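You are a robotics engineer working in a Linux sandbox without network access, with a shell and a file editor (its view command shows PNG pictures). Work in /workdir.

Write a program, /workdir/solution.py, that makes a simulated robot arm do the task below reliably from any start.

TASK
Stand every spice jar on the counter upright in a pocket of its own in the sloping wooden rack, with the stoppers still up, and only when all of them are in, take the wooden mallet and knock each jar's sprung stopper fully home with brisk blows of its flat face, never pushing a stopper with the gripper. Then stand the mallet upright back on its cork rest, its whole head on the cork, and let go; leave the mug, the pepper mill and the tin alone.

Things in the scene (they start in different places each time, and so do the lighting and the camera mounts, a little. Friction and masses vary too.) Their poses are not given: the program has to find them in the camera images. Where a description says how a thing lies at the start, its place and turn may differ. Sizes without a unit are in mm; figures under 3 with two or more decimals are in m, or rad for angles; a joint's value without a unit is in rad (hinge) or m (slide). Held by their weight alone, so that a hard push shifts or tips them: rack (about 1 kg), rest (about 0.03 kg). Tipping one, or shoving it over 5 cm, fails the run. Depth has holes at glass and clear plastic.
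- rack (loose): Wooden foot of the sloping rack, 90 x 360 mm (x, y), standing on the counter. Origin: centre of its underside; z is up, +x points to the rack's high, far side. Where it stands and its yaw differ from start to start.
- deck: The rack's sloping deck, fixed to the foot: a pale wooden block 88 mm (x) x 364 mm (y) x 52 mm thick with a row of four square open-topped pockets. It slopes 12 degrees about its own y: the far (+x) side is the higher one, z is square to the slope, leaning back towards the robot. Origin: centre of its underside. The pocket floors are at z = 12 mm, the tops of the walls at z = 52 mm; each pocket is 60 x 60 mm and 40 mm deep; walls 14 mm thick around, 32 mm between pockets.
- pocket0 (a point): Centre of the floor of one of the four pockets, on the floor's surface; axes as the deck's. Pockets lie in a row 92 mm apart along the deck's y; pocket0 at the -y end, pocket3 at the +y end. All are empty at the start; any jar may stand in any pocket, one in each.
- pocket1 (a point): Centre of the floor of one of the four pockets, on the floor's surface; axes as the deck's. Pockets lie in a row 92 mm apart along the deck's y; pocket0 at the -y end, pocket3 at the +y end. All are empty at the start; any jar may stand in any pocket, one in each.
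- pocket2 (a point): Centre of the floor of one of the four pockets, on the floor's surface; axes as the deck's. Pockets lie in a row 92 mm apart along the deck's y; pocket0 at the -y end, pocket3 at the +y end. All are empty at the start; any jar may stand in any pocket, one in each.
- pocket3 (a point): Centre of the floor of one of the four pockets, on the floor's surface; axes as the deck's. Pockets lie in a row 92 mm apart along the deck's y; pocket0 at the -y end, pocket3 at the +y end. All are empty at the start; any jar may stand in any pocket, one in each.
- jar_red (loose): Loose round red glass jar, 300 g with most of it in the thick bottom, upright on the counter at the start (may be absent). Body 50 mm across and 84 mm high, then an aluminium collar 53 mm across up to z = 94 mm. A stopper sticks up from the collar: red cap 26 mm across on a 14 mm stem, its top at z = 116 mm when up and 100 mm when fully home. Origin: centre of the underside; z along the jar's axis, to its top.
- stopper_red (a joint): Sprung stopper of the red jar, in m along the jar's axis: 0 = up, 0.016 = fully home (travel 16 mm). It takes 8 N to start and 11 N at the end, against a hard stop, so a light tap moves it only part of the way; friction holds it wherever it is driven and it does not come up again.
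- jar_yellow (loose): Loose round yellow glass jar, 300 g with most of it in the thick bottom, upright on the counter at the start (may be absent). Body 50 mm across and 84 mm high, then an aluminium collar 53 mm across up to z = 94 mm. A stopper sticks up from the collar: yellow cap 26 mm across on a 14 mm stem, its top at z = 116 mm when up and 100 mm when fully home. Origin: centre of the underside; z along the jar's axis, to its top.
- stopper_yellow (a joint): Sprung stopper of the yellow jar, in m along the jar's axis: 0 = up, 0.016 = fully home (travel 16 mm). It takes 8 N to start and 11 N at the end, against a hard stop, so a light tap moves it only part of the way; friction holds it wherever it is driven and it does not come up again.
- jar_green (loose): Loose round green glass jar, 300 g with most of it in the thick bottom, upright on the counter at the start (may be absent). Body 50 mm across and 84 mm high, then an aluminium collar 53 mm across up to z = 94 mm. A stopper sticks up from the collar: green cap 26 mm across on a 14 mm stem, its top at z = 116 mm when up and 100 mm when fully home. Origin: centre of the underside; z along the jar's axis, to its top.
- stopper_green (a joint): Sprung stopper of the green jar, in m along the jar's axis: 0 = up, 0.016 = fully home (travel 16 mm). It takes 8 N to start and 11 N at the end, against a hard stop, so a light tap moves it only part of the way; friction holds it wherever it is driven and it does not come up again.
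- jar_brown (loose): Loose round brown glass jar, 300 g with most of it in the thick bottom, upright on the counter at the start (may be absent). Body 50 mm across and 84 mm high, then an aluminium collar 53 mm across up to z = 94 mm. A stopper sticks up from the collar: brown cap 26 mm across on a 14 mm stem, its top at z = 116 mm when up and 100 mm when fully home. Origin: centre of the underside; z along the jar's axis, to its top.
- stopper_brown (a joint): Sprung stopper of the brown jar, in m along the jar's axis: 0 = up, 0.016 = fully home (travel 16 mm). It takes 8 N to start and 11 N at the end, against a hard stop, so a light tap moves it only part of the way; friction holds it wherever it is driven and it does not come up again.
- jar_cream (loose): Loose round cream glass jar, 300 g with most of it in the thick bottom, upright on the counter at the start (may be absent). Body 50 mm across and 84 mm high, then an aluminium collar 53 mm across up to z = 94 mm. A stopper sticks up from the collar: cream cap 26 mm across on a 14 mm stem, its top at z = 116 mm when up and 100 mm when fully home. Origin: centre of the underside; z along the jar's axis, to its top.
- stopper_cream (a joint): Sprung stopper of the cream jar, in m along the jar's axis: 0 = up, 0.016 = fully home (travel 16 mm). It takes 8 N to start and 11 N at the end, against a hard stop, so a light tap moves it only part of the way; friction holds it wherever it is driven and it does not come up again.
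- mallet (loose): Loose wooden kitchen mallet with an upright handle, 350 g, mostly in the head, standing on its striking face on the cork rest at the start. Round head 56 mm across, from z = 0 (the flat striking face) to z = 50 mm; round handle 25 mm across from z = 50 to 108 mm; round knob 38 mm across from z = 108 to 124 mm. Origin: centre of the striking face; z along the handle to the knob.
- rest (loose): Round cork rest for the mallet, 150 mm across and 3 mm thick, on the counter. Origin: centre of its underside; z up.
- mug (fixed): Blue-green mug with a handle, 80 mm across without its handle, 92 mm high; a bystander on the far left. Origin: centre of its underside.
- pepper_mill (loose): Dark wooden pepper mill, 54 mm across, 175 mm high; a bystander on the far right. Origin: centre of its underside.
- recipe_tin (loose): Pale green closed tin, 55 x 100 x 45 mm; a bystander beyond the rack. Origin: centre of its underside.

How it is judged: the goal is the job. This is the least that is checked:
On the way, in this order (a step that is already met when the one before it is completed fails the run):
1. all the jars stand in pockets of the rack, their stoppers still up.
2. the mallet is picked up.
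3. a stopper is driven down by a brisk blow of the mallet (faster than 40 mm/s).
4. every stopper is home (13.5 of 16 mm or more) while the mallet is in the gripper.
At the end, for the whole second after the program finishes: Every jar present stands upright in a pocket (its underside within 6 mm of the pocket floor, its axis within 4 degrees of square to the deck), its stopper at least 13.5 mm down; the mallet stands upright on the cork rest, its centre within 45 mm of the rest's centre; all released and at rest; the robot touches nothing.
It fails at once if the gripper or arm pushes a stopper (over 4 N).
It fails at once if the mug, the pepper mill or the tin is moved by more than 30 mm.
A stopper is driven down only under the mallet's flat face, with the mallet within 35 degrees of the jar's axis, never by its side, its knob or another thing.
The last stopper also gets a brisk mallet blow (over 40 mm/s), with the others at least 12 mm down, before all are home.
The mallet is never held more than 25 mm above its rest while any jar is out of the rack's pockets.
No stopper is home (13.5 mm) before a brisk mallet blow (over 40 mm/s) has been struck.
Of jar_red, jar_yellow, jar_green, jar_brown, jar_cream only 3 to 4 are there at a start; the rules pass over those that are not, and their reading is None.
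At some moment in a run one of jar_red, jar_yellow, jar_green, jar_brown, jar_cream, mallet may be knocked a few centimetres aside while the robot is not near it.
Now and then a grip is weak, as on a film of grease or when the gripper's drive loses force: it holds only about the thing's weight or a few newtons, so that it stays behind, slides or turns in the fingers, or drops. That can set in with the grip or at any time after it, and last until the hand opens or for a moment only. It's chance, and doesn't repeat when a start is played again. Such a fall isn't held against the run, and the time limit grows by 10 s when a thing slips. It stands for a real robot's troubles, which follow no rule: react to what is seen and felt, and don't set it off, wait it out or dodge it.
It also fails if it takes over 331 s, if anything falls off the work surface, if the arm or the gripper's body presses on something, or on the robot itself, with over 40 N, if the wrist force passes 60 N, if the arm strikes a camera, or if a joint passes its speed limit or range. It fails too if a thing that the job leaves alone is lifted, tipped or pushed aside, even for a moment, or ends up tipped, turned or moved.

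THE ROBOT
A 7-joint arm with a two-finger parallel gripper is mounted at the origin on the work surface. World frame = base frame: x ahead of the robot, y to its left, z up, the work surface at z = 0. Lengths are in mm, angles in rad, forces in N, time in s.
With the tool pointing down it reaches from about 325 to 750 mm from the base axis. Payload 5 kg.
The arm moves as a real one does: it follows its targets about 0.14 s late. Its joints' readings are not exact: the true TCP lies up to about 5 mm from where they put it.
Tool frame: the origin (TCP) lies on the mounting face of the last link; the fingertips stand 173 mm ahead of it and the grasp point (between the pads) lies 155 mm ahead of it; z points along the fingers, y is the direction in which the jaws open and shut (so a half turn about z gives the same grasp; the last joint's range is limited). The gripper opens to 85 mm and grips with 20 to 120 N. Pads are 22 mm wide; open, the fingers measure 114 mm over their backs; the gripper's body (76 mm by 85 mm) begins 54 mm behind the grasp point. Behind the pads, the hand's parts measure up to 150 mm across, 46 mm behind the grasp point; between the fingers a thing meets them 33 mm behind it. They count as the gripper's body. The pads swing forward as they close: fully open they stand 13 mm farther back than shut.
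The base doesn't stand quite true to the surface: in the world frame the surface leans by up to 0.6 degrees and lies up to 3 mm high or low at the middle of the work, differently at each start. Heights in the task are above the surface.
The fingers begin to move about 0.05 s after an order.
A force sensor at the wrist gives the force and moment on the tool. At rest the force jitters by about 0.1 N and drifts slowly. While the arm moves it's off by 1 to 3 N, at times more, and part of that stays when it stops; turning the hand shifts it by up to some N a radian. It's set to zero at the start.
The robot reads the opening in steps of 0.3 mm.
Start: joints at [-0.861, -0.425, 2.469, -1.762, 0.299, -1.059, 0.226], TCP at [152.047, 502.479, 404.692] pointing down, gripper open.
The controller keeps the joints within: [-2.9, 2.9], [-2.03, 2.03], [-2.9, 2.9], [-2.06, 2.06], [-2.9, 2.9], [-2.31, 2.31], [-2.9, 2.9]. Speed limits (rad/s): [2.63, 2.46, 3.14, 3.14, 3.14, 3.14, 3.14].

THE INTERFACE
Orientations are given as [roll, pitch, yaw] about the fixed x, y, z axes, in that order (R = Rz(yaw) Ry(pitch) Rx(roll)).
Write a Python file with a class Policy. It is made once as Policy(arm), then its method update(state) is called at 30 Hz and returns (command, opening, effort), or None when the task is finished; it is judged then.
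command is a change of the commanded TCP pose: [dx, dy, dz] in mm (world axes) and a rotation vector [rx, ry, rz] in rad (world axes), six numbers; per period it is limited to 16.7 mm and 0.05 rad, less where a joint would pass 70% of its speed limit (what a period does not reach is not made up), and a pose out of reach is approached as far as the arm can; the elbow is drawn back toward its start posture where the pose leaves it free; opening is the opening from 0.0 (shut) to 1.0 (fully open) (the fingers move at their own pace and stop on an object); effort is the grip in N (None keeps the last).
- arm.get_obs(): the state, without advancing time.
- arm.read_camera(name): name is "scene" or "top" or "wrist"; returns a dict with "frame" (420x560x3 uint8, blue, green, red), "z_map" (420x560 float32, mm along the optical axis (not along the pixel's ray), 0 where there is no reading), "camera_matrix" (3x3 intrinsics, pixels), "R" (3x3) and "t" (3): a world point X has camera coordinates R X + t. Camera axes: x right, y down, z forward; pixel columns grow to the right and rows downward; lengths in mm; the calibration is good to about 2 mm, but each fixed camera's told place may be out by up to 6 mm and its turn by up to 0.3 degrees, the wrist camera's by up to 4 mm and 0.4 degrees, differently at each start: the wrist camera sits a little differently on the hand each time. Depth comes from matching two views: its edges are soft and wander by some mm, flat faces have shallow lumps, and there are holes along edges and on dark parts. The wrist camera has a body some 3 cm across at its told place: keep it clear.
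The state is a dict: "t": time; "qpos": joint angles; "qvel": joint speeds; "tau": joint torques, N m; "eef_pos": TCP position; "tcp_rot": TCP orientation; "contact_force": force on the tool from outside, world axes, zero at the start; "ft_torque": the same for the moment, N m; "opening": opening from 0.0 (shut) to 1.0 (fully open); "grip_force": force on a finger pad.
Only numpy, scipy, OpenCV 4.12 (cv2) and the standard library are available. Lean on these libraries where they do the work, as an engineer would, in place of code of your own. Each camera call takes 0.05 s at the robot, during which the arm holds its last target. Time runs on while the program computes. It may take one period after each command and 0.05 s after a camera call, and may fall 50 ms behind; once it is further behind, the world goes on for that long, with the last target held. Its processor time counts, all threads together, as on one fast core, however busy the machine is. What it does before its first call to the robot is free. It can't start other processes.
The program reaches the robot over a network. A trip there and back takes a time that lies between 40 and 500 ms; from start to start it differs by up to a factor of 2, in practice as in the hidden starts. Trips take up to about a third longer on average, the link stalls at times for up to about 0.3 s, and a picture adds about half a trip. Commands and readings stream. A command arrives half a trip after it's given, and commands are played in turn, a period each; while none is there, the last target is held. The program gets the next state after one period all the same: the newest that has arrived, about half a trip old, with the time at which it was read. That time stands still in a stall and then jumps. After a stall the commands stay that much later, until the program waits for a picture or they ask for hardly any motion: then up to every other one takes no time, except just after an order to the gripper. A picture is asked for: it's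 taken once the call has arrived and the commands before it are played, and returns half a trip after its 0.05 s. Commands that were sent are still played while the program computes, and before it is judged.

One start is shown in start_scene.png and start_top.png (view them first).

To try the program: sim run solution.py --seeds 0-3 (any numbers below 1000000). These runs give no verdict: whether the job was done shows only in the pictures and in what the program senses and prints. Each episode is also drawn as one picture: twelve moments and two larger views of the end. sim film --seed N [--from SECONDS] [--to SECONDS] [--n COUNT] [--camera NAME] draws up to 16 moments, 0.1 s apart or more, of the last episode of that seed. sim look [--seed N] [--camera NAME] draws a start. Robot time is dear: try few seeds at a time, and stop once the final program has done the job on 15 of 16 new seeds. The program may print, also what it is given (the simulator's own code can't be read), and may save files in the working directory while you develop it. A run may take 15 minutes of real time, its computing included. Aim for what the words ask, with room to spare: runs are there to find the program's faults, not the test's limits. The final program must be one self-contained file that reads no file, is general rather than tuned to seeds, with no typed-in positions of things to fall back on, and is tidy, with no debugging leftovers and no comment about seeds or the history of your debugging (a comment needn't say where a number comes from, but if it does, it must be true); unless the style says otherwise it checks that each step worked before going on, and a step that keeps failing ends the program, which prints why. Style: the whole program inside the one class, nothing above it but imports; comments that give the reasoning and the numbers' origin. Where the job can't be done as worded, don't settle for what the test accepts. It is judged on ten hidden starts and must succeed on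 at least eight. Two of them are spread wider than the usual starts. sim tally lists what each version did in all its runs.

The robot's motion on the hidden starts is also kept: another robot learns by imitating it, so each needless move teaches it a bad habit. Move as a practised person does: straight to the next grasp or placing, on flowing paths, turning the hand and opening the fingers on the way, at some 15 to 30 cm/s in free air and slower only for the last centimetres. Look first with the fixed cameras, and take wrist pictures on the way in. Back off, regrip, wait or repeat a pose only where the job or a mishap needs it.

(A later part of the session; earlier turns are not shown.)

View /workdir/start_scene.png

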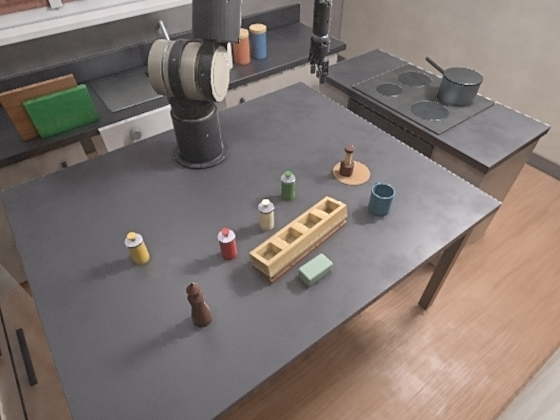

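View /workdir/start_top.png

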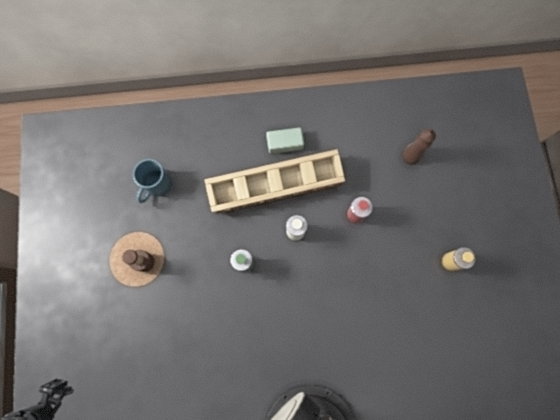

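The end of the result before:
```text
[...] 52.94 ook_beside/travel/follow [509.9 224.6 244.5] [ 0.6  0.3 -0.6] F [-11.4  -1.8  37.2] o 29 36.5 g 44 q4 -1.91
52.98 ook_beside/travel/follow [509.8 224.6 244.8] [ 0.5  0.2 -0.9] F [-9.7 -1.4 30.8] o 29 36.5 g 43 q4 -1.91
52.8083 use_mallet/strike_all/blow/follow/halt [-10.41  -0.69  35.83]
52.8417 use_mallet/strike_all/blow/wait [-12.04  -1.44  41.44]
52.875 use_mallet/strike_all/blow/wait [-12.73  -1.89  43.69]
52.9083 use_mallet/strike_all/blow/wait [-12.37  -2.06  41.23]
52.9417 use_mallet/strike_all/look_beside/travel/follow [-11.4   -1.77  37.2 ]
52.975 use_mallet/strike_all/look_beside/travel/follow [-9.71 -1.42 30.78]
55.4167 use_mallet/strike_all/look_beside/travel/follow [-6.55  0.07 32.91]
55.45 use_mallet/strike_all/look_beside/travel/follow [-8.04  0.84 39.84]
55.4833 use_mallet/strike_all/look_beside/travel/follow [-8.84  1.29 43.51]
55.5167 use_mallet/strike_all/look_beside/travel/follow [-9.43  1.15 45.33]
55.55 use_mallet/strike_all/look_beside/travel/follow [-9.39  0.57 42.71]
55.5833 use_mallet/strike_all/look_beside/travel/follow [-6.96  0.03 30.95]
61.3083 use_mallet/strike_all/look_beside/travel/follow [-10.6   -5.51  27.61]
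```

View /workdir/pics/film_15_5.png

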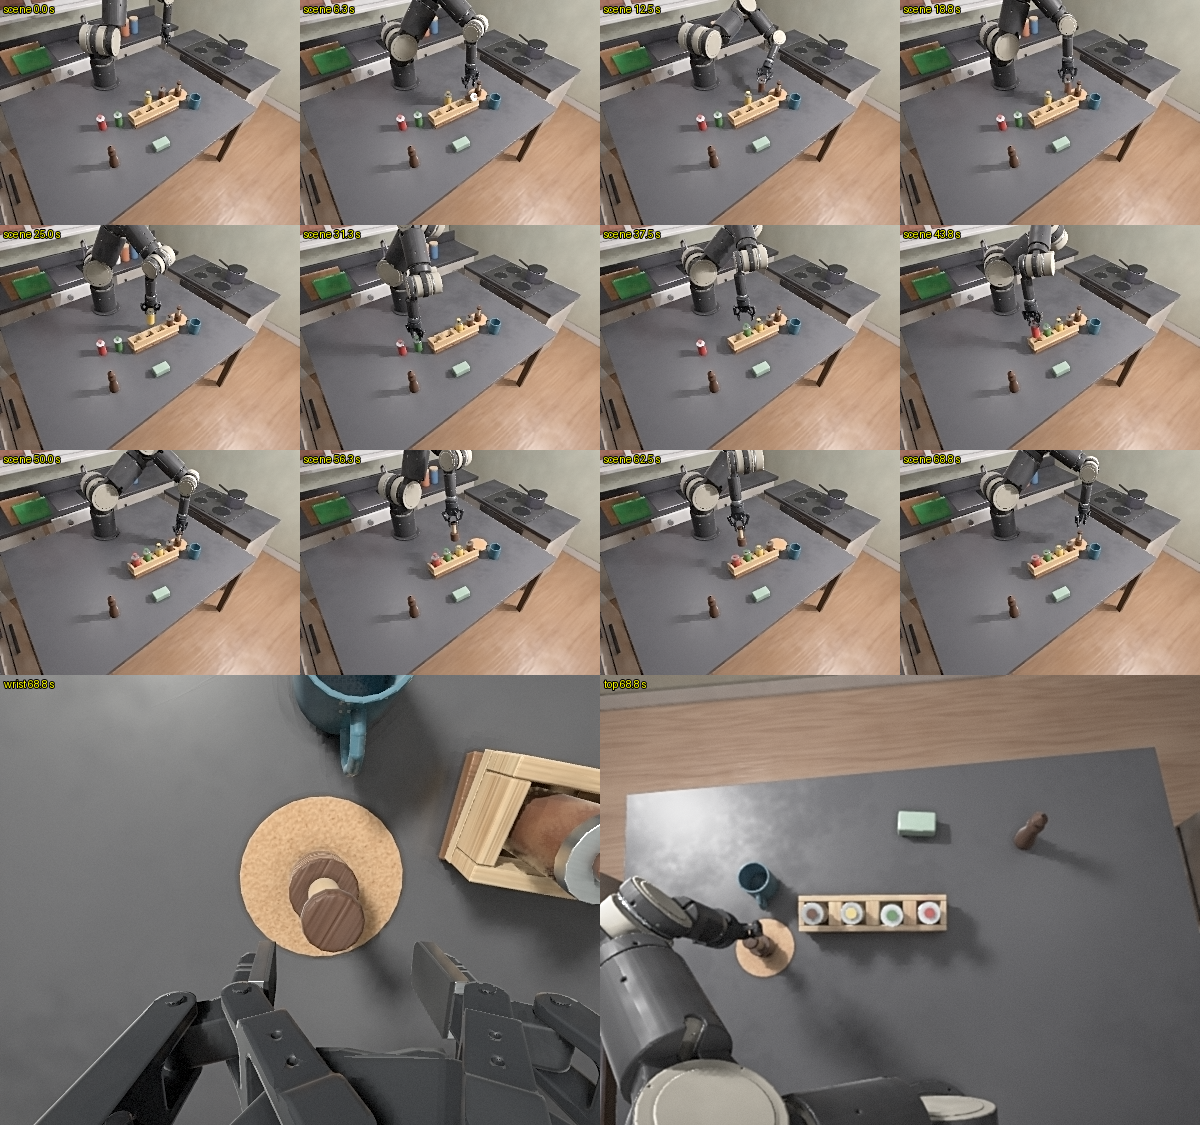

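```bash
cd /workdir/dev; cat > dbg.py <<'E'
from off import *
L,P=load('../data/r219621_14413.pkl')
d={'obs':L[0][1],'wrist':P[0][1],'top':P[1][1]};p=Policy(Arm(d));p._calibrate_wrist_camera();p._survey()
p.state=[l[1] for l in L if l[1]['t']>15.5][0];p.pos,p.rot=p._measured_pose()
j=min(p.jars,key=lambda j:np.linalg.norm(j.base-[369,261,0]));j.base=np.array([347.5,359.5,24.5]);j.axis=p._unit(np.array([38.4,-42.6,.7]))
print([x.base for x in p.jars],p.mallet.base,p.cork)
for lean in(40,50,60):
  for sp in (0,180):
    R=p._hand_along(p.UP,j.axis)@Ro.from_euler('ZY',[sp,-lean*(1 if sp else -1)],degrees=True).as_matrix()
    for R in(R,p._hand_along(p.UP,j.axis)@Ro.from_euler('ZY',[sp,lean*(1 if sp else -1)],degrees=True).as_matrix()):
        if R[2,2]<0:
            g=p._grip_point(j)[None];r=p._clearance(g,R[None],74,j)[0];print(lean,sp,R[:,2],R[:,0],p._joint_cost(g,R[None]),r[:-1].min(),r[-1])
p.held=j;print(p._free_spots())
E
python3 dbg.py
```

```text
[array([347.5, 359.5,  24.5]), array([469.98,  69.76,   0.  ]), array([552.78, -92.42,   0.  ]), array([ 429.38, -225.18,    0.  ])] [554.5  262.52   0.  ] [520.87 259.98]
40 0 [-0.51  0.56 -0.65] [-0.44  0.48  0.76] [inf] 22.592656850473006 12.35761401669049
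40 180 [-0.51  0.56 -0.65] [ 0.44 -0.48 -0.76] [inf] 22.592656850473006 12.357614016690484
50 0 [-0.42  0.47 -0.77] [-0.52  0.57  0.63] [inf] 28.90038117210949 12.114304305441628
50 180 [-0.42  0.47 -0.77] [ 0.52 -0.57 -0.63] [inf] 28.900381172109547 12.114304305441628
60 0 [-0.33  0.36 -0.87] [-0.58  0.65  0.49] [inf] 42.270750829039386 11.918046907907932
60 180 [-0.33  0.36 -0.87] [ 0.58 -0.65 -0.49] [inf] 29.12981323273884 11.918046907907929
[[350. 350.]
 [385. 315.]
 [315. 350.]
 [315. 385.]
 [350. 420.]
 [280. 315.]]
```

```bash
cd /workdir/dev; cat >> dbg.py <<'E'
from ctl import fk
from scipy.spatial.transform import Slerp
for x in([0.52,-0.57,-0.63],[-0.52,0.57,0.63]):
  R1=p._hand_along(np.array(x),-p._unit(np.array([-.42,.47,-.77])));q=p.state['qpos'].copy();p0,R0,_=fk(q);sl=Slerp([0,1],Ro.from_matrix([R0,R1]))
  for i,u in enumerate(np.linspace(0,1,61)):
    for it in range(2):
        a,R,J=fk(q);q=q+np.linalg.pinv(J)@np.r_[(p0+u*(g[0]-p0)-a)/300,(sl(u)*Ro.from_matrix(R).inv()).as_rotvec()]
    if i%10==0:print(q)
E
python3 dbg.py | tail -14
```

```text
[-1.4  -1.03  2.57 -1.75  0.5  -0.83  1.75]
[-1.53 -0.93  2.65 -1.79  0.56 -0.76  1.62]
[-1.71 -0.86  2.76 -1.79  0.61 -0.71  1.48]
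[-1.91 -0.83  2.88 -1.76  0.68 -0.71  1.32]
[-2.12 -0.84  3.   -1.7   0.74 -0.75  1.16]
[-2.32 -0.88  3.11 -1.61  0.8  -0.82  1.01]
[-2.5  -0.96  3.19 -1.5   0.85 -0.93  0.89]
[-1.4  -1.03  2.57 -1.75  0.5  -0.83  1.75]
[-1.58 -1.17  2.53 -1.45  0.62 -1.19  2.07]
[-1.76 -1.28  2.5  -1.21  0.77 -1.44  2.43]
[-1.93 -1.34  2.48 -1.09  0.94 -1.58  2.79]
[-2.05 -1.35  2.45 -1.14  1.13 -1.59  3.11]
[-2.1  -1.31  2.42 -1.31  1.31 -1.51  3.36]
[-2.11 -1.26  2.39 -1.57  1.51 -1.4   3.58]
```

```bash
cd /workdir; PYTHONPATH=dev python3 - <<'E'
from ed import *
rep('''            pull = 0.04 * (self.start_joints - joints)[..., None]
''','''            # The elbow drifts towards its start, and swings to spare the three rolling joints.
            crowding = np.sign(joints) * np.maximum(np.abs(joints) - self.JOINT_RANGE + 0.22, 0)
            pull = (0.04 * (self.start_joints - joints) - [0, 0, 2.5, 0, 2.5, 0, 1.0] * crowding)[..., None]
''')
rep("105, 120, 135), 3.0)]","105, 120, 135), 7.0)]")
rep('''                cost += 3 * lean + 6 * lean ** 2 + 0.6 * np.abs(spin)
''','''                cost += 3 * lean + 6 * lean ** 2 + 0.6 * np.abs(spin) + self._cost_at_rack(thing, lean)
''')
rep('''    def _pose_cost(self''','''    def _cost_at_rack(self, thing, leans):
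        """How much harder each lean of the grasp will be on the joints later, at the rack."""
        normal = self.rack.rot[:, 2]
        if thing is self.mallet:
            points = [jar.base + (100 + thing.hold[0]) * normal for jar in self.jars]
        else:
            points = [self._pocket_floor(self._pocket_for(thing)) + thing.hold[0] * normal]
        distinct, which = np.unique(leans, return_inverse=True)
        turns = list(itertools.product(np.radians([-60, 0, 60]), -distinct))
        rots = self._hand_along(self.rack.rot[:, 0], normal) @ Rotation.from_euler("ZY", turns).as_matrix()
        cost = self._joint_cost(np.repeat(points, len(rots), axis=0), np.tile(rots, (len(points), 1, 1)), weight=0)
        cost = np.minimum(cost, 10).reshape(len(points), 3, -1).max(axis=0) + [[1.2], [0], [1.2]]
        return cost.min(axis=0)[which]

    def _pose_cost(self''')
rep("def _joint_cost(self, points, rots):","def _joint_cost(self, points, rots, weight=1):")
rep("return np.where(possible, travel + 5 * strain + 20 * now, np.inf)","return np.where(possible, weight * (travel + 5 * strain) + 20 * now, np.inf)")
rep("it is infinite out of reach.","it is infinite out of reach.\n        With `weight` 0 only the pose counts, not the way there.")
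rep("heavy_end=(25.0, 56.0), effort=40.0","heavy_end=(25.0, 56.0), effort=32.0")
between("    FOLLOW_THROUGH","    HOME =","")
rep("        self.exit = self.UP, 0.0    #","        self.follow_through = 1.1   # a blow is aimed this far past home, as arm and grip yield\n        self.peak_force = 0.0\n        self.exit = self.UP, 0.0    #")
between("                yield from self._blow","            else:",'''                self.peak_force = 0.0
                yield from self._blow(jar, like)
                blows += 1
                view = yield from look_beside(jar, 62 if jar is row[-1] else -38)
                # How much the arm yields depends on its stretch. With the mallet's weight
                # taken off, the stopper alone gives 8 N at the wrist; more is the hard stop.
                if self.peak_force > 25:
                    self.follow_through = max(self.follow_through - 0.4, 0.4)
                elif self.peak_force < 11:
                    self.follow_through = min(self.follow_through + 0.5, 3.0)
''')
rep("def _blow(self, jar, like, follow_through):","def _blow(self, jar, like):")
rep("home - follow_through * axis","home - self.follow_through * axis")
rep("        if self.held is not None and self.pos[2] > self.squeeze[0]:","        self.peak_force = max(self.peak_force, np.linalg.norm(self.state[\"contact_force\"]))\n        if self.held is not None and self.pos[2] > self.squeeze[0]:")
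rep("        gripped = self.in_hand\n","        gripped = self.in_hand\n        self.follow_through = min(self.follow_through, 1.5)     # a weak grip may have driven it up\n")
save()
E
(cd dev; python3 dbg.py | head -8;python3 cover.py); echo "{1:28}" > dev/plan.txt; sim run dev/drop.py --seeds 4
```

```text
[array([347.5, 359.5,  24.5]), array([469.98,  69.76,   0.  ]), array([552.78, -92.42,   0.  ]), array([ 429.38, -225.18,    0.  ])] [554.5  262.52   0.  ] [520.87 259.98]
40 0 [-0.51  0.56 -0.65] [-0.44  0.48  0.76] [inf] 22.592656850473006 12.35761401669049
40 180 [-0.51  0.56 -0.65] [ 0.44 -0.48 -0.76] [2.94] 22.592656850473006 12.357614016690484
50 0 [-0.42  0.47 -0.77] [-0.52  0.57  0.63] [inf] 28.90038117210949 12.114304305441628
50 180 [-0.42  0.47 -0.77] [ 0.52 -0.57 -0.63] [2.47] 28.900381172109547 12.114304305441628
60 0 [-0.33  0.36 -0.87] [-0.58  0.65  0.49] [inf] 42.270750829039386 11.918046907907932
60 180 [-0.33  0.36 -0.87] [ 0.58 -0.65 -0.49] [1.99] 29.12981323273884 11.918046907907929
[[350. 350.]
standing lean
250   X  X  X 35 35 28 35 35 35 35 35 35 35 35 35 35 21 21 14  7  0  0  0
300   X  X 35 28 21 21 21 21 28 35 28 35 28 28 28 21 21 14  7  7  0  0  0
350   X 35 35 21 21 21 14 21 21 21 28 28 28 21 21 21 14  7  7  0  0  0  0
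400   X 35 35 21 21  0  7 14 14 14 14 21 14 14 14 14  7  0  0  0  0  0  0
450   X 35 35 21 21  0  0  7  7  7  7  7  7  7  7  7  0  0  0  0  0  0  0
500   X 35 35 21 21  0  0  0  0  0  0  0  0  0  0  0  0  0  0  0  0  0  0
550  35 35 35 21 21  0  0  0  0  0  0  0  0  0  0  0  0  0  0  0  0  0  0
600   X 35 35 21  X  X 14  0  0  0  0  0  0  0  0  0  0  0  0  0  0  0 14
650   X  X 28  X  X  X 21  0  0  0  0  0  0  0  0  0  0  0  0  0  0 14 14
300 TTh.hhh. TThhhhhh TTThhhTT TTThhhTT TTTThhhT hTTThhTh 
360 TTT.hhh. TThhhhhh TTThhhTT TTThhhTT TTTThhTT hhTT..hh 
420 TTThhhhh TTThhhhh TTThhhTT TTThhhTT TTThhhTT TTTT.hhh 
480 hTThhhhh TTThhhhh TTThhTTT TTThhhTT TTTThhTT ThTThhhT 
540 hhThhhhh hTThhhhh hTThhTTh hhTThTTh hTTThTTT hhTTTTTT 
600 hhh.h..h h.ThT.hh hh.TTT.h hh.TTT.h hhTT.Thh hh.TTT.h 
660 ........ .....hhh ....T... ........ ..TT.hhh ...TTT.h 
720 ........ .h..hhhh ........ ........ ...Thhhh ........ 
780 ........ hhhhThhh ...hhh.. ........ hh.Thhhh ........ 
840 ...T...h h.TTT.hh hhhhhThh ........ hhhTTTTh ........ 
seed 4: ran (31.33 s, 0.36 s of it while the program computed)
  peaks (forces smoothed over 0.04 s; joint_speed as a share of its limit): {'wrist_N': 54.53, 'joint_speed': 0.46}
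  printed:
    /workdir/data/r219864_16806.pkl
    0.0 rack True [683.2 -65.7  69.4] [-6.5  2.8  1.6] -10.31
    2.5 locate jar True [369.2 261.5  -0.3] [-0.9 -3.5 -0.3] [ 0.8  0.4 57.3]
    5.3 *** DROP [450.6 214.1 217.8]
    The jar slipped from the fingers at 6.0 s; going for it again.
    6.6 rack True [687.1 -70.1  74.2] [ 3.9 -4.5  4.8] -9.4
    6.6 locate jar False [506.9 182.3   0. ] [0. 0. 0.] [ 0.   0.  57.3]
    8.3 rack False [687.1 -70.1  74.2] [0. 0. 0.] -9.4
    8.3 locate jar True [364.9 196.5  24.5] [ 9.1 73.2 24.5] [-18.5 -54.2   1.5]
    8.3 plan (28.0, 50.0) 135 [-0.1 -0.7 -0.7] [ 0.3  0.6 -0.7] 0
    10.7 locate jar True [337.2 116.6  27. ] [-27.7 -79.9   2.5] [17.8 54.4 -1.2]
    10.7 plan (91.0, 53.0) 40 [-0.2 -0.7 -0.6] [ 0.2  0.6 -0.8] 0
    11.6 locate jar True [337.3 116.1  27. ] [ 0.  -0.4 -0. ] [17.8 54.5 -1.4]
    The jar slipped from the fingers at 13.7 s; going for it again.
    13.8 plan (91.0, 53.0) 40 [-0.2 -0.7 -0.6] [ 0.2  0.6 -0.8] 0
    14.5 locate jar True [337.  117.6  27.1] [-0.3  1.5  0.1] [17.7 54.5 -1.5]
    The jar slipped from the fingers at 16.6 s; going for it again.
    16.6 plan (91.0, 53.0) 40 [-0.2 -0.7 -0.6] [ 0.2  0.6 -0.8] 0
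    17.4 locate jar True [338.3 118.2  27.1] [1.3 0.5 0.1] [17.6 54.5 -1.6]
    The jar slipped from the fingers at 19.4 s; going for it again.
    19.5 plan (91.0, 53.0) 40 [-0.2 -0.7 -0.6] [ 0.2  0.6 -0.8] 0
    20.2 locate jar True [335.6 109.4  27.9] [-2.7 -8.7  0.7] [18.  54.4 -2.3]
    20.8 locate jar True [335.9 109.4  27.7] [ 0.2 -0.1 -0.2] [18.  54.4 -2.1]
    25.9 held [-59.   -0.   69.3] [-59.   -0.   69.3] 0.0 NOFIT
    27.4 held [-59.   -0.   69.3] [-59.   -0.   69.3] 0.0 NOFIT
    29.0 held [-59.   -0.   69.3] [-59.   -0.   69.3] 0.0 NOFIT
    Giving up: the jar could not be put down on the counter
seed 4 drawn, picture: /workdir/pics/film_16_4.png
1 run
```

```bash
cd /workdir; PYTHONPATH=dev python3 - <<'E'
from ed import *
rep("eye=eye, pos=pos, rot=rot, own=in_hand[own])","depth=depth, projection=matrix @ camera[\"R\"], eye=eye, pos=pos, rot=rot, own=in_hand[own])")
between("    def _fit_body","    def _search",'''    def _fit_body(self, view, points, kind, starts):
        """The best fit of the thing's whole surface to these points, or None if it is poor."""
        if len(points) < 100:
            return None
        points = points[::max(1, len(points) // 350)]
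        radii, bottoms, tops = kind.parts.T

        def pose(x):
            axis = self._unit(x[3:])
            return x[:3] - 55 * axis, axis

        def distances(x):
            base, axis = pose(x)
            along = (points - base) @ axis
            out = np.linalg.norm(points - base - along[:, None] * axis, axis=1)[:, None] - radii
            beyond = np.maximum(along[:, None] - tops, bottoms - along[:, None])
            return (np.hypot(np.maximum(out, 0), np.maximum(beyond, 0))
                    + np.minimum(np.maximum(out, beyond), 0)).min(axis=1)

        best, best_score = None, 0.6
        for base, axis in starts:
            fit = least_squares(distances, np.r_[base + 55 * axis, 50 * axis], loss="cauchy", f_scale=2.5,
                                ftol=1e-3, max_nfev=25)
            base, axis = pose(fit.x)
            on_surface = np.abs(fit.fun) < 3
            # A plain cylinder fits either way round, but a wrong fit juts into space seen to be empty.
            score = on_surface.mean() - 0.05 * np.abs(fit.fun[on_surface]).sum() / len(points)
            score -= 1.5 * self._seen_through(view, kind, base, axis)
            if score > best_score and np.ptp(points[on_surface] @ axis) > 0.45 * kind.height:
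                best, best_score = (base, axis), score
        return best

    def _seen_through(self, view, kind, base, axis):
        """The share of some points just inside the thing's ends beyond which the camera sees."""
        across = Rotation.from_rotvec(np.outer(np.arange(6) * np.pi / 3, axis)).apply(self._unit(np.cross(axis, [1, 2, 3])))
        inner = np.vstack([base + along * axis + (radius - 5) * across
                           for radius, bottom, top in kind.parts for along in (bottom + 3, top - 3)])
        u, v, distance = ((inner - view.eye) @ view.projection.T).T
        seen = ndimage.map_coordinates(view.depth, [v / distance, u / distance], order=0)
        return np.mean(seen > distance + 6)

''')
rep("self._fit_body(view.points[near], kind, [(base, axis)])","self._fit_body(view, view.points[near], kind, [(base, axis)])")
rep("self._fit_body(view.points[near], kind, [(base, axis), (view","self._fit_body(view, view.points[near], kind, [(base, axis), (view")
rep('''            fit = self._fit_body(points, thing.kind, [(middle - 50 * axis, axis) for axis in axes])
''','''            starts = [(thing.base, thing.axis)] + [(middle - 50 * axis, axis) for axis in axes]
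            fit = self._fit_body(view, points, thing.kind, starts)
''')
rep('''        if fit is not None:
            self.in_hand = (fit[0] - view.pos) @ view.rot, fit[1] @ view.rot
''','''        if fit is not None:
            self.in_hand = (fit[0] - view.pos) @ view.rot, fit[1] @ view.rot
        return fit is not None
''')
rep('"""Updates how the thing sits in the hand."""','"""Updates how the thing sits in the hand. False if the picture does not tell."""')
rep("            self._measure_held(view)\n            base, axis = goal(view)","            speed = 90 if self._measure_held(view) else 15     # feel the way if it was not seen\n            base, axis = goal(view)")
rep("turn=(0, 0.3), speed=90,","turn=(0, 0.3), speed=speed,")
rep('''            elif thing.hold is kind.top_end:
                cost += 1.5 * np.abs(lean)
''','''            else:
                cost += 1.5 * np.abs(lean) if thing.hold is kind.top_end else 3 * np.abs(np.abs(lean) - np.pi / 2)
''')
save()
s=open('dev/wrap.py').read()
s=s.replace("b=s.in_hand;super()._measure_held(v)","b=s.in_hand;r=super()._measure_held(v)").replace("'NOFIT'*(b is s.in_hand))\n","'NOFIT'*(b is s.in_hand))\n        return r\n")
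open('dev/wrap.py','w').write(s)
E
cd dev; cat > dbg.py <<'E'
from ov import *
ims=[]
for f,T0,T1 in(('r219864_16806',8,21),('r219315_11778',8,22),('r219621_14413',8,17),('r219314_11777',19,25)):
  L,P=load('../data/%s.pkl'%f)
  d={'obs':L[0][1],'wrist':P[0][1],'top':P[1][1]};p=Policy(Arm(d));p._calibrate_wrist_camera();p._survey()
  j=min(p.jars,key=lambda j:np.linalg.norm(j.base-([369,261,0] if T0==8 else [571,-142,0])))
  for n,k,o in P:
    if n=='wrist' and T0<o['t']<T1:
        d['wrist']=k;p.state=o;v=p._view('wrist');j.base=np.array([300,300,0.]);j.axis=p.UP
        if T0>8:p._fit_rack(v)
        t=time.process_time();r=p._locate(j,v);print(f,o['t'],r,j.base,j.axis,'%.2f'%(time.process_time()-t),p._seen_through(v,j.kind,j.base,j.axis))
        im=k['frame'].copy()
        for r,z in((25,0),(26.5,94),(13,116)):circ(im,k,j.base+z*j.axis,j.axis,r,(0,255,0),0,1)
        ims.append(im)
sheet(ims[:6]+ims[7:9]+ims[-7:-3],'../pics/a.png',4)
E
python3 dbg.py
```

View /workdir/pics/a.png

```text
r219864_16806 8.2917 True [365.06 197.13  24.59] [-0.32 -0.95  0.02] 0.36 0.0
r219864_16806 10.65 True [328.77  92.56  25.66] [0.32 0.95 0.02] 0.12 0.0
r219864_16806 11.6 False [300. 300.   0.] [0. 0. 1.] 0.11 0.125
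r219864_16806 14.4917 False [300. 300.   0.] [0. 0. 1.] 0.11 0.125
r219864_16806 17.35 False [300. 300.   0.] [0. 0. 1.] 0.12 0.10416666666666667
r219864_16806 20.2083 False [300. 300.   0.] [0. 0. 1.] 0.11 0.125
r219864_16806 20.7917 False [300. 300.   0.] [0. 0. 1.] 0.11 0.125
r219315_11778 8.4583 True [370.94 195.07  24.67] [-0.31 -0.95  0.03] 0.35 0.0
r219315_11778 11.4917 True [340.5  106.73  27.54] [ 0.3   0.95 -0.04] 0.11 0.0
r219315_11778 13.2083 True [369.23 198.76  25.05] [-0.31 -0.95  0.02] 0.12 0.0
r219315_11778 15.0083 True [340.57 108.42  27.83] [ 0.29  0.95 -0.03] 0.11 0.0
r219315_11778 16.8583 True [368.45 199.19  25.51] [-0.31 -0.95  0.01] 0.12 0.0
r219315_11778 18.65 True [367.43 200.04  25.42] [-0.3  -0.95  0.02] 0.12 0.0
r219315_11778 20.1667 True [367.66 198.82  24.94] [-0.3  -0.95  0.02] 0.11 0.0
r219315_11778 21.4583 True [339.86 108.28  27.78] [ 0.29  0.95 -0.04] 0.10 0.0
r219621_14413 8.2917 True [365.06 197.13  24.59] [-0.32 -0.95  0.02] 0.36 0.0
r219621_14413 10.7167 True [363.37 197.1   25.  ] [-0.31 -0.95  0.02] 0.11 0.0
r219621_14413 14.3417 True [346.   355.24  62.9 ] [ 0.67 -0.75 -0.  ] 0.10 0.0
r219621_14413 16.4083 True [347.61 359.62  24.45] [ 0.67 -0.74  0.01] 0.11 0.0
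r219314_11777 19.475 True [694.31 166.43  38.67] [-0.21 -0.01  0.98] 0.05 0.0
r219314_11777 20.525 True [694.82 164.92  38.13] [-0.22  0.    0.98] 0.09 0.0
r219314_11777 23.55 True [694.38 166.75  37.89] [-0.23 -0.01  0.97] 0.02 0.0
r219314_11777 24.1 True [693.27 164.69  37.64] [-0.22  0.01  0.98] 0.02 0.0
```

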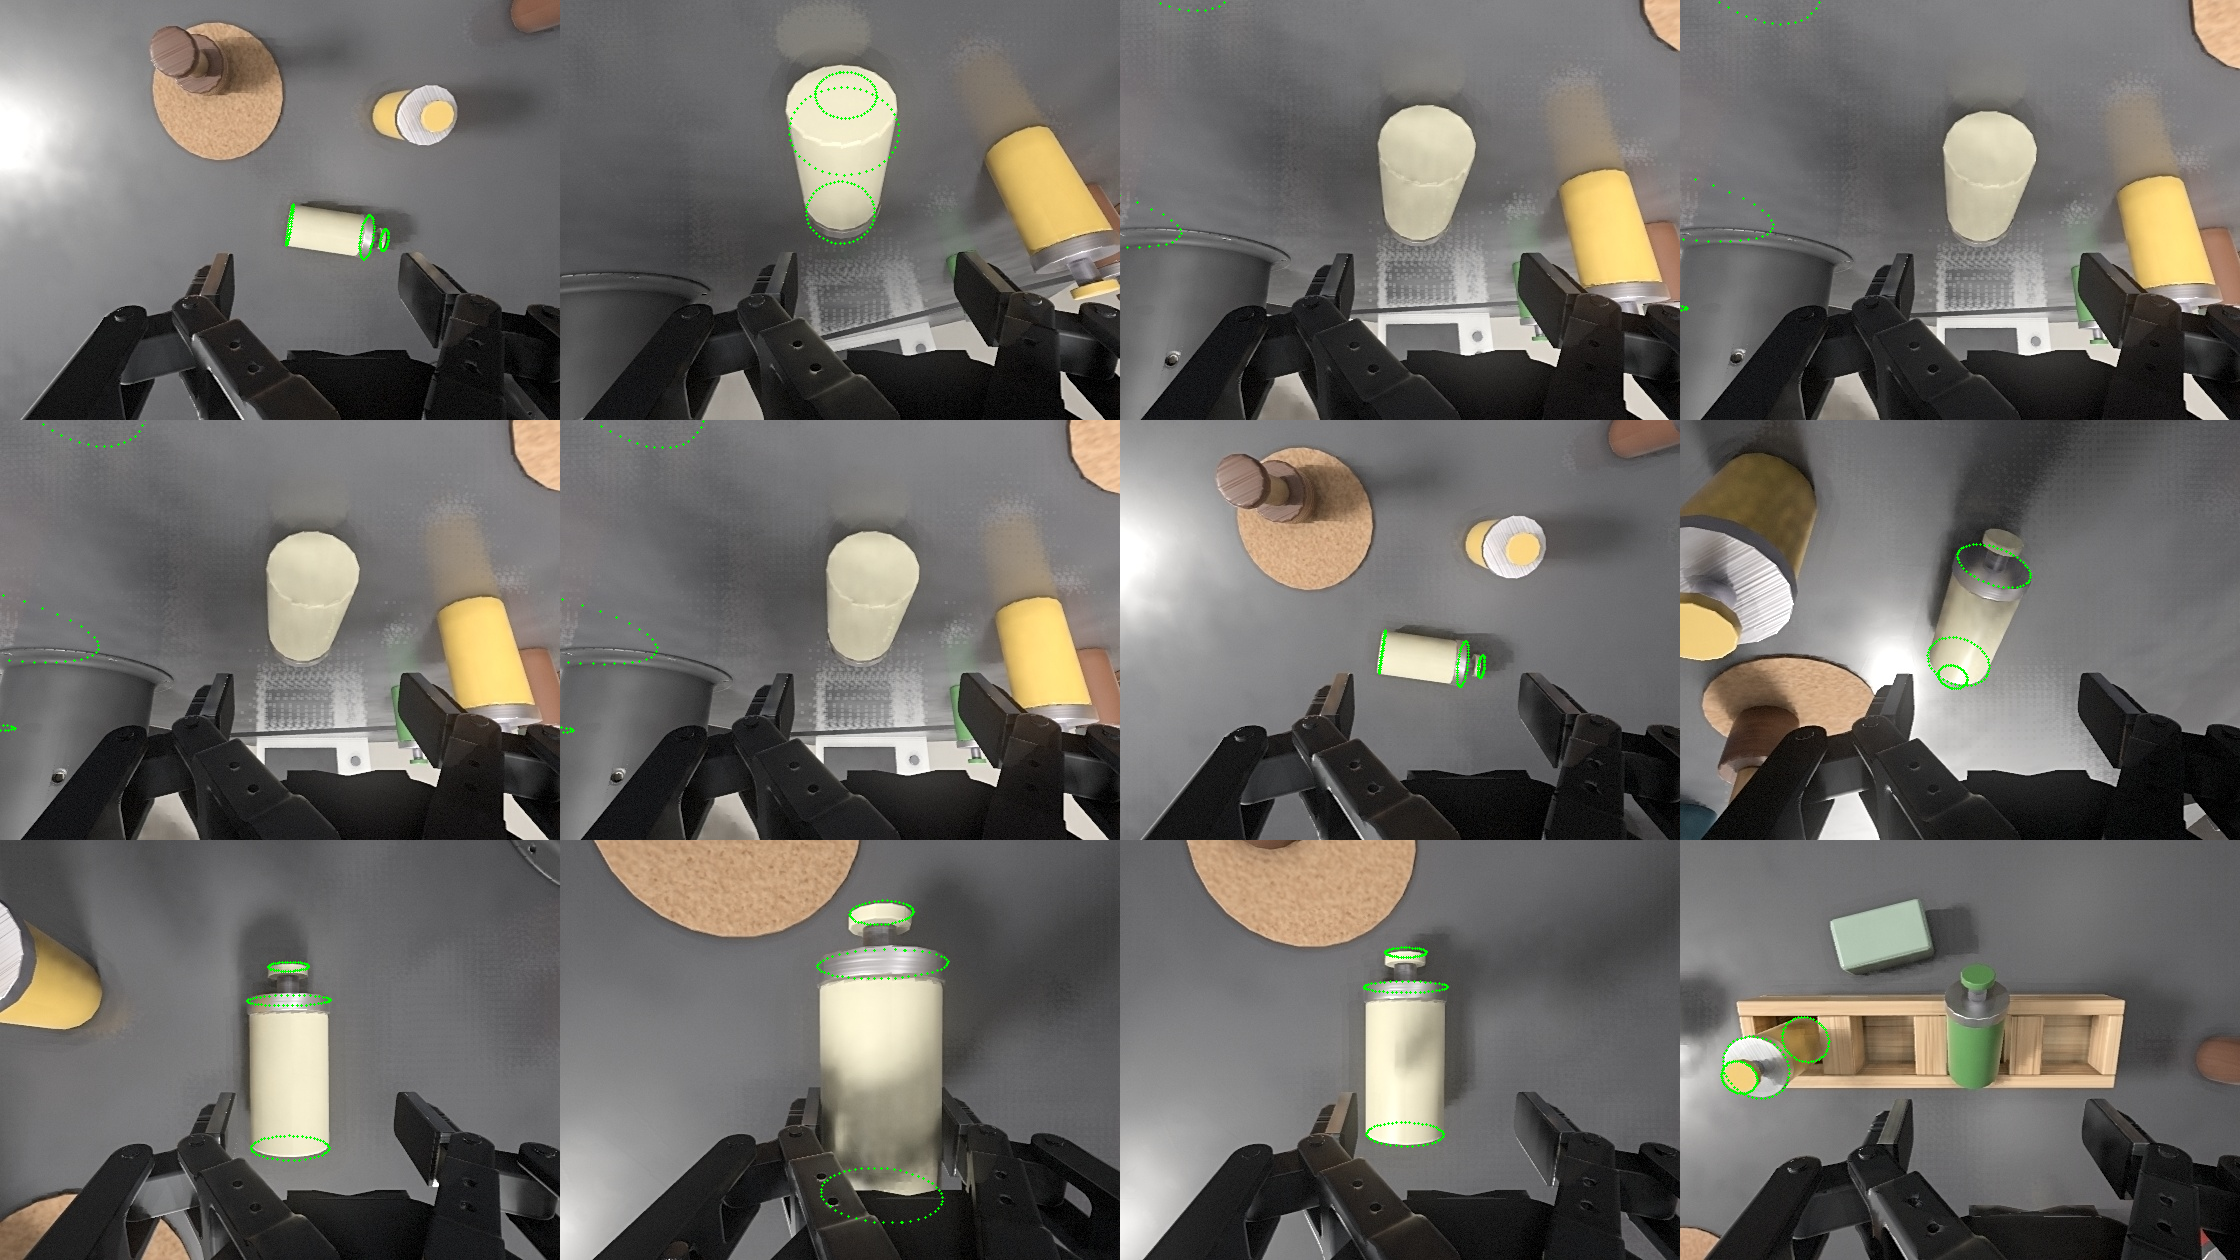

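```bash
cd /workdir; PYTHONPATH=dev python3 - <<'E'
from ed import *
between("            middle = points.mean(axis=0) - 17","            fit = self._fit_body(view, points, thing",'''            centre = points.mean(axis=0)
            length = np.linalg.svd(points - centre, full_matrices=False)[2][0]
            level = np.r_[np.linalg.svd((points - centre)[:, :2], full_matrices=False)[2][0], 0]
            inside = centre + 17 * self._unit(centre - view.eye)   # the axis lies behind what is seen
            starts = [(thing.base, thing.axis)]
            for axis in (level, -level, length * np.sign(length[2]), self._unit(level + self.UP), self._unit(self.UP - level)):
                # Either end may be hidden, so each is lined up with its end of the heap in turn.
                low, high = np.percentile((points - inside) @ axis, [2, 98])
                starts += [(inside + along * axis, axis) for along in (low, high - thing.kind.height)]
''')
save()
E
cd dev; sed -i 's/,(.r219314_11777.,19,25))/)/' dbg.py; python3 dbg.py
```

```text
r219864_16806 8.2917 True [365.05 197.13  24.6 ] [-0.32 -0.95  0.02] 0.54 0.0
r219864_16806 10.65 True [363.53 196.42  25.21] [-0.31 -0.95  0.02] 0.26 0.0
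r219864_16806 11.6 True [363.16 196.03  24.91] [-0.3  -0.95  0.02] 0.22 0.0
r219864_16806 14.4917 True [362.9  197.58  24.87] [-0.31 -0.95  0.03] 0.21 0.0
r219864_16806 17.35 True [364.12 198.1   24.8 ] [-0.31 -0.95  0.03] 0.22 0.0
r219864_16806 20.2083 True [365.22 198.74  24.88] [-0.31 -0.95  0.03] 0.20 0.0
r219864_16806 20.7917 True [365.45 198.65  25.04] [-0.31 -0.95  0.02] 0.22 0.0
r219315_11778 8.4583 True [371.6  198.23  24.64] [-0.3  -0.95  0.02] 0.51 0.0
r219315_11778 11.4917 True [369.04 197.12  24.67] [-0.31 -0.95  0.02] 0.22 0.0
r219315_11778 13.2083 True [369.17 198.78  25.08] [-0.31 -0.95  0.02] 0.22 0.0
r219315_11778 15.0083 True [368.9  199.11  25.64] [-0.3  -0.95  0.01] 0.22 0.0
r219315_11778 16.8583 True [368.45 199.19  25.5 ] [-0.31 -0.95  0.01] 0.22 0.0
r219315_11778 18.65 True [367.4  200.04  25.42] [-0.3  -0.96  0.02] 0.21 0.0
r219315_11778 20.1667 True [367.72 198.8   24.95] [-0.3  -0.95  0.02] 0.24 0.0
r219315_11778 21.4583 True [368.02 198.77  25.05] [-0.3  -0.95  0.02] 0.26 0.0
r219621_14413 8.2917 True [365.05 197.13  24.6 ] [-0.32 -0.95  0.02] 0.66 0.0
r219621_14413 10.7167 True [363.44 197.27  25.03] [-0.31 -0.95  0.02] 0.27 0.0
r219621_14413 14.3417 True [345.86 355.32  62.85] [ 0.67 -0.75 -0.  ] 0.23 0.0
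r219621_14413 16.4083 True [347.54 359.71  24.44] [ 0.67 -0.74  0.01] 0.29 0.0
```

```bash
cd /workdir; python3 - <<'E'
s=open('dev/drop.py').read()
s=s.replace("s.grips+=1;s.since=0","s.since=0;s.n[s.held.kind.name]=s.n.get(s.held.kind.name,0)+1;s.grips=s.held.kind.name[0]+str(s.n[s.held.kind.name])").replace("grips=0;","n={};grips=0;")
open('dev/drop.py','w').write(s)
E
echo "{'j1':28,'m1':38}" > dev/plan.txt; sim run dev/drop.py --seeds 4 | grep -v " rack \(True\|False\)"; echo "{'m1':135}" > dev/plan.txt; sim run dev/drop.py --seeds 6| grep -v " rack \(True\|False\)"
```

```text
seed 4: ran (95.09 s, 1.07 s of it while the program computed)
  peaks (forces smoothed over 0.04 s; joint_speed as a share of its limit): {'wrist_N': 20.48, 'joint_speed': 0.55}
  printed:
    /workdir/data/r219997_17693.pkl
    2.5 locate jar True [369.2 261.4  -0.3] [-0.8 -3.7 -0.3] [ 0.7  0.4 57.3]
    5.3 *** DROP [450.6 214.1 217.8]
    The jar slipped from the fingers at 6.0 s; going for it again.
    6.6 locate jar False [506.8 182.3   0. ] [0. 0. 0.] [ 0.   0.  57.3]
    8.4 locate jar True [364.6 197.4  24.8] [10.5 72.9 24.8] [-18.4 -54.2   1.1]
    8.4 plan (28.0, 50.0) 105 [-0.2 -0.2 -0.9] [-0.3 -0.9  0.3] 0
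    11.1 locate jar True [362.9 198.   24.9] [-1.7  0.6  0. ] [-17.9 -54.4   1.4]
    15.0 held [-27.1  -0.   -7.1] [-27.   -0.   -6.5] 0.2 
    16.3 plan (91.0, 53.0) 60 [-0.4  0.3 -0.9] [ 0.5 -0.7 -0.5] 0
    17.8 locate jar True [310.1 430.7  24.7] [-1.2  2.4 -3.2] [ 37.9 -43.    0.6]
    21.8 held [-78.4   0.   46.2] [-78.4   0.5  46.7] 0.6 
    24.9 locate jar True [417.5 389.1  -1.2] [-2.5  4.1 -1.5] [ 0.5 -0.3 57.3]
    29.6 held [-1.1  0.  91. ] [-2.  -0.1 91.5] 0.7 
    33.0 locate jar True [551.5 -97.6  -1. ] [-1.3 -5.1 -1. ] [ 0.9  0.  57.3]
    36.1 held [-1.3  0.  91. ] [-2.2  0.4 91.6] 0.3 
    39.6 locate jar True [466.9  57.2  -0.5] [-3.6  4.   0.1] [ 1.   0.  57.3]
    43.0 held [ 9.5  0.  90.5] [ 8.8 -0.  91.2] 0.2 
    46.8 locate jar True [ 425.7 -232.     0.2] [-3.8 -6.8  0.2] [ 1.   0.5 57.3]
    50.1 held [ 9.6  0.  90.5] [ 8.4 -0.8 91.2] 0.5 
    54.4 locate mallet True [552.4 258.4   1.2] [-2.1 -4.1  1.2] [ 1.   1.2 57.3]
    57.6 *** DROP [618.3 192.9 252.7]
    The mallet slipped from the fingers at 58.1 s; going for it again.
    58.7 locate mallet True [705.3 185.6  24.1] [64.4 14.6 24.1] [57.3  0.4 -0.1]
    58.7 plan (25.0, 56.0) 90 [-0.  -0.2 -1. ] [ 1.  0. -0.] 0
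    60.4 locate mallet True [703.6 184.6  24.9] [-1.6 -1.   0.8] [57.3  0.2 -0.6]
    66.0 plan (113.0, 38.0) 60 [-0.4  0.4 -0.9] [ 0.4 -0.8 -0.5] 0
    67.6 locate mallet True [424.3 125.4  27.5] [ 0.5  1.8 -2.1] [ 28.7 -49.6  -0.3]
    74.7 locate mallet True [561.7  41.   -1.4] [ 1.7  6.  -1.3] [ 0.2 -0.7 57.3]
    79.0 racked 3 True 2.79 [-2.9  0.6  1.1] 1.0 held [ -3.3   0.5 113.3] [  2.1  -0.1 -57.3]
    81.5 racked 3 True 16.44 [-1.1  1.8  1. ] 0.8 held [ -2.9   0.4 113.3] [  1.9  -0.1 -57.3]
    81.5 racked 2 True 0.41 [-2.6 -0.9  1.1] 0.7 held [ -2.9   0.4 113.3] [  1.9  -0.1 -57.3]
    84.0 racked 2 True 16.34 [-1.7 -0.   0.9] 0.4 held [ -3.    0.3 113.3] [  2.   -0.  -57.3]
    84.0 racked 1 True 0.32 [-5.2  0.4  1.2] 1.3 held [ -3.    0.3 113.3] [  2.   -0.  -57.3]
    86.4 racked 1 True 15.9 [-2.7  1.5  0.5] 0.1 held [ -3.4   0.3 113.2] [  2.2  -0.  -57.3]
    86.4 racked 0 True 0.35 [-5.  -1.4  0.8] 0.8 held [ -3.4   0.3 113.2] [  2.2  -0.  -57.3]
    89.0 racked 0 True 16.13 [-3.4 -1.7  0.4] 0.1 held [ -3.3   0.3 113.2] [  2.2   0.  -57.3]
    93.6 locate mallet True [525.3 252.8   1.5] [ 0.3 -1.2  0.1] [ 1.1  0.9 57.3]
    Done: 4 jars racked, their stoppers home, the mallet on its rest.
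seed 4 drawn, picture: /workdir/pics/film_17_4.png
1 run
seed 6: ran (37.08 s, 0.47 s of it while the program computed)
  peaks (forces smoothed over 0.04 s; joint_speed as a share of its limit): {'wrist_N': 24.3, 'joint_speed': 0.72}
  printed:
    /workdir/data/r220158_19325.pkl
    3.9 locate jar True [441.6 -37.    5.9] [-1.9 -1.6  5.9] [ 1.2  0.2 57.3]
    6.7 held [20.2 -0.  88.7] [19.8 -0.7 89.6] 0.6 
    7.3 held [19.8 -0.7 89.6] [19.4 -0.7 89.5] 0.2 
    10.5 locate jar True [ 424.  -155.4    6. ] [-3.6 -3.6  6. ] [ 0.9 -0.2 57.3]
    13.4 held [ 9.6  0.  90.5] [ 8.8  0.1 91.2] 0.1 
    16.8 locate jar True [ 512.7 -299.7    4.6] [-3.3  1.   4.6] [ 0.7 -0.7 57.3]
    19.9 held [-1.5  0.  91. ] [-2.8  0.1 91.3] 0.3 
    24.7 locate mallet True [559.4 418.4   8.5] [5.3 1.6 8.5] [ 1.3 -0.  57.3]
    28.4 racked 2 True 0.19 [-2.2 -1.1  1. ] 0.5 held [ 10.7  -1.3 112.1] [ -4.7   0.8 -57.1]
    30.9 racked 2 True 16.17 [-1.9  0.8  1.3] 0.4 held [ 11.3  -1.3 112.1] [ -4.9   0.8 -57.1]
    30.9 racked 1 True 0.13 [-4.9  1.1  1.7] 1.4 held [ 11.3  -1.3 112.1] [ -4.9   0.8 -57.1]
    31.1 *** DROP [494.2 -22.1 311.1]
    The mallet slipped from the fingers at 31.6 s; going for it again.
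    32.3 locate mallet True [249.3 -68.1  38.9] [-244.7  -17.8   38.9] [  2.9 -57.2  -0.5]
    32.3 plan (113.0, 38.0) 50 [-0.3  0.6 -0.7] [0.2 0.8 0.6] 0
    35.5 locate mallet True [128.1 -75.1  36.9] [-121.2   -7.    -2.1] [  4.2 -57.1  -0.2]
    Giving up: the mallet lies where the hand has no room or cannot reach
seed 6 drawn, picture: /workdir/pics/film_18_6.png
1 run
```

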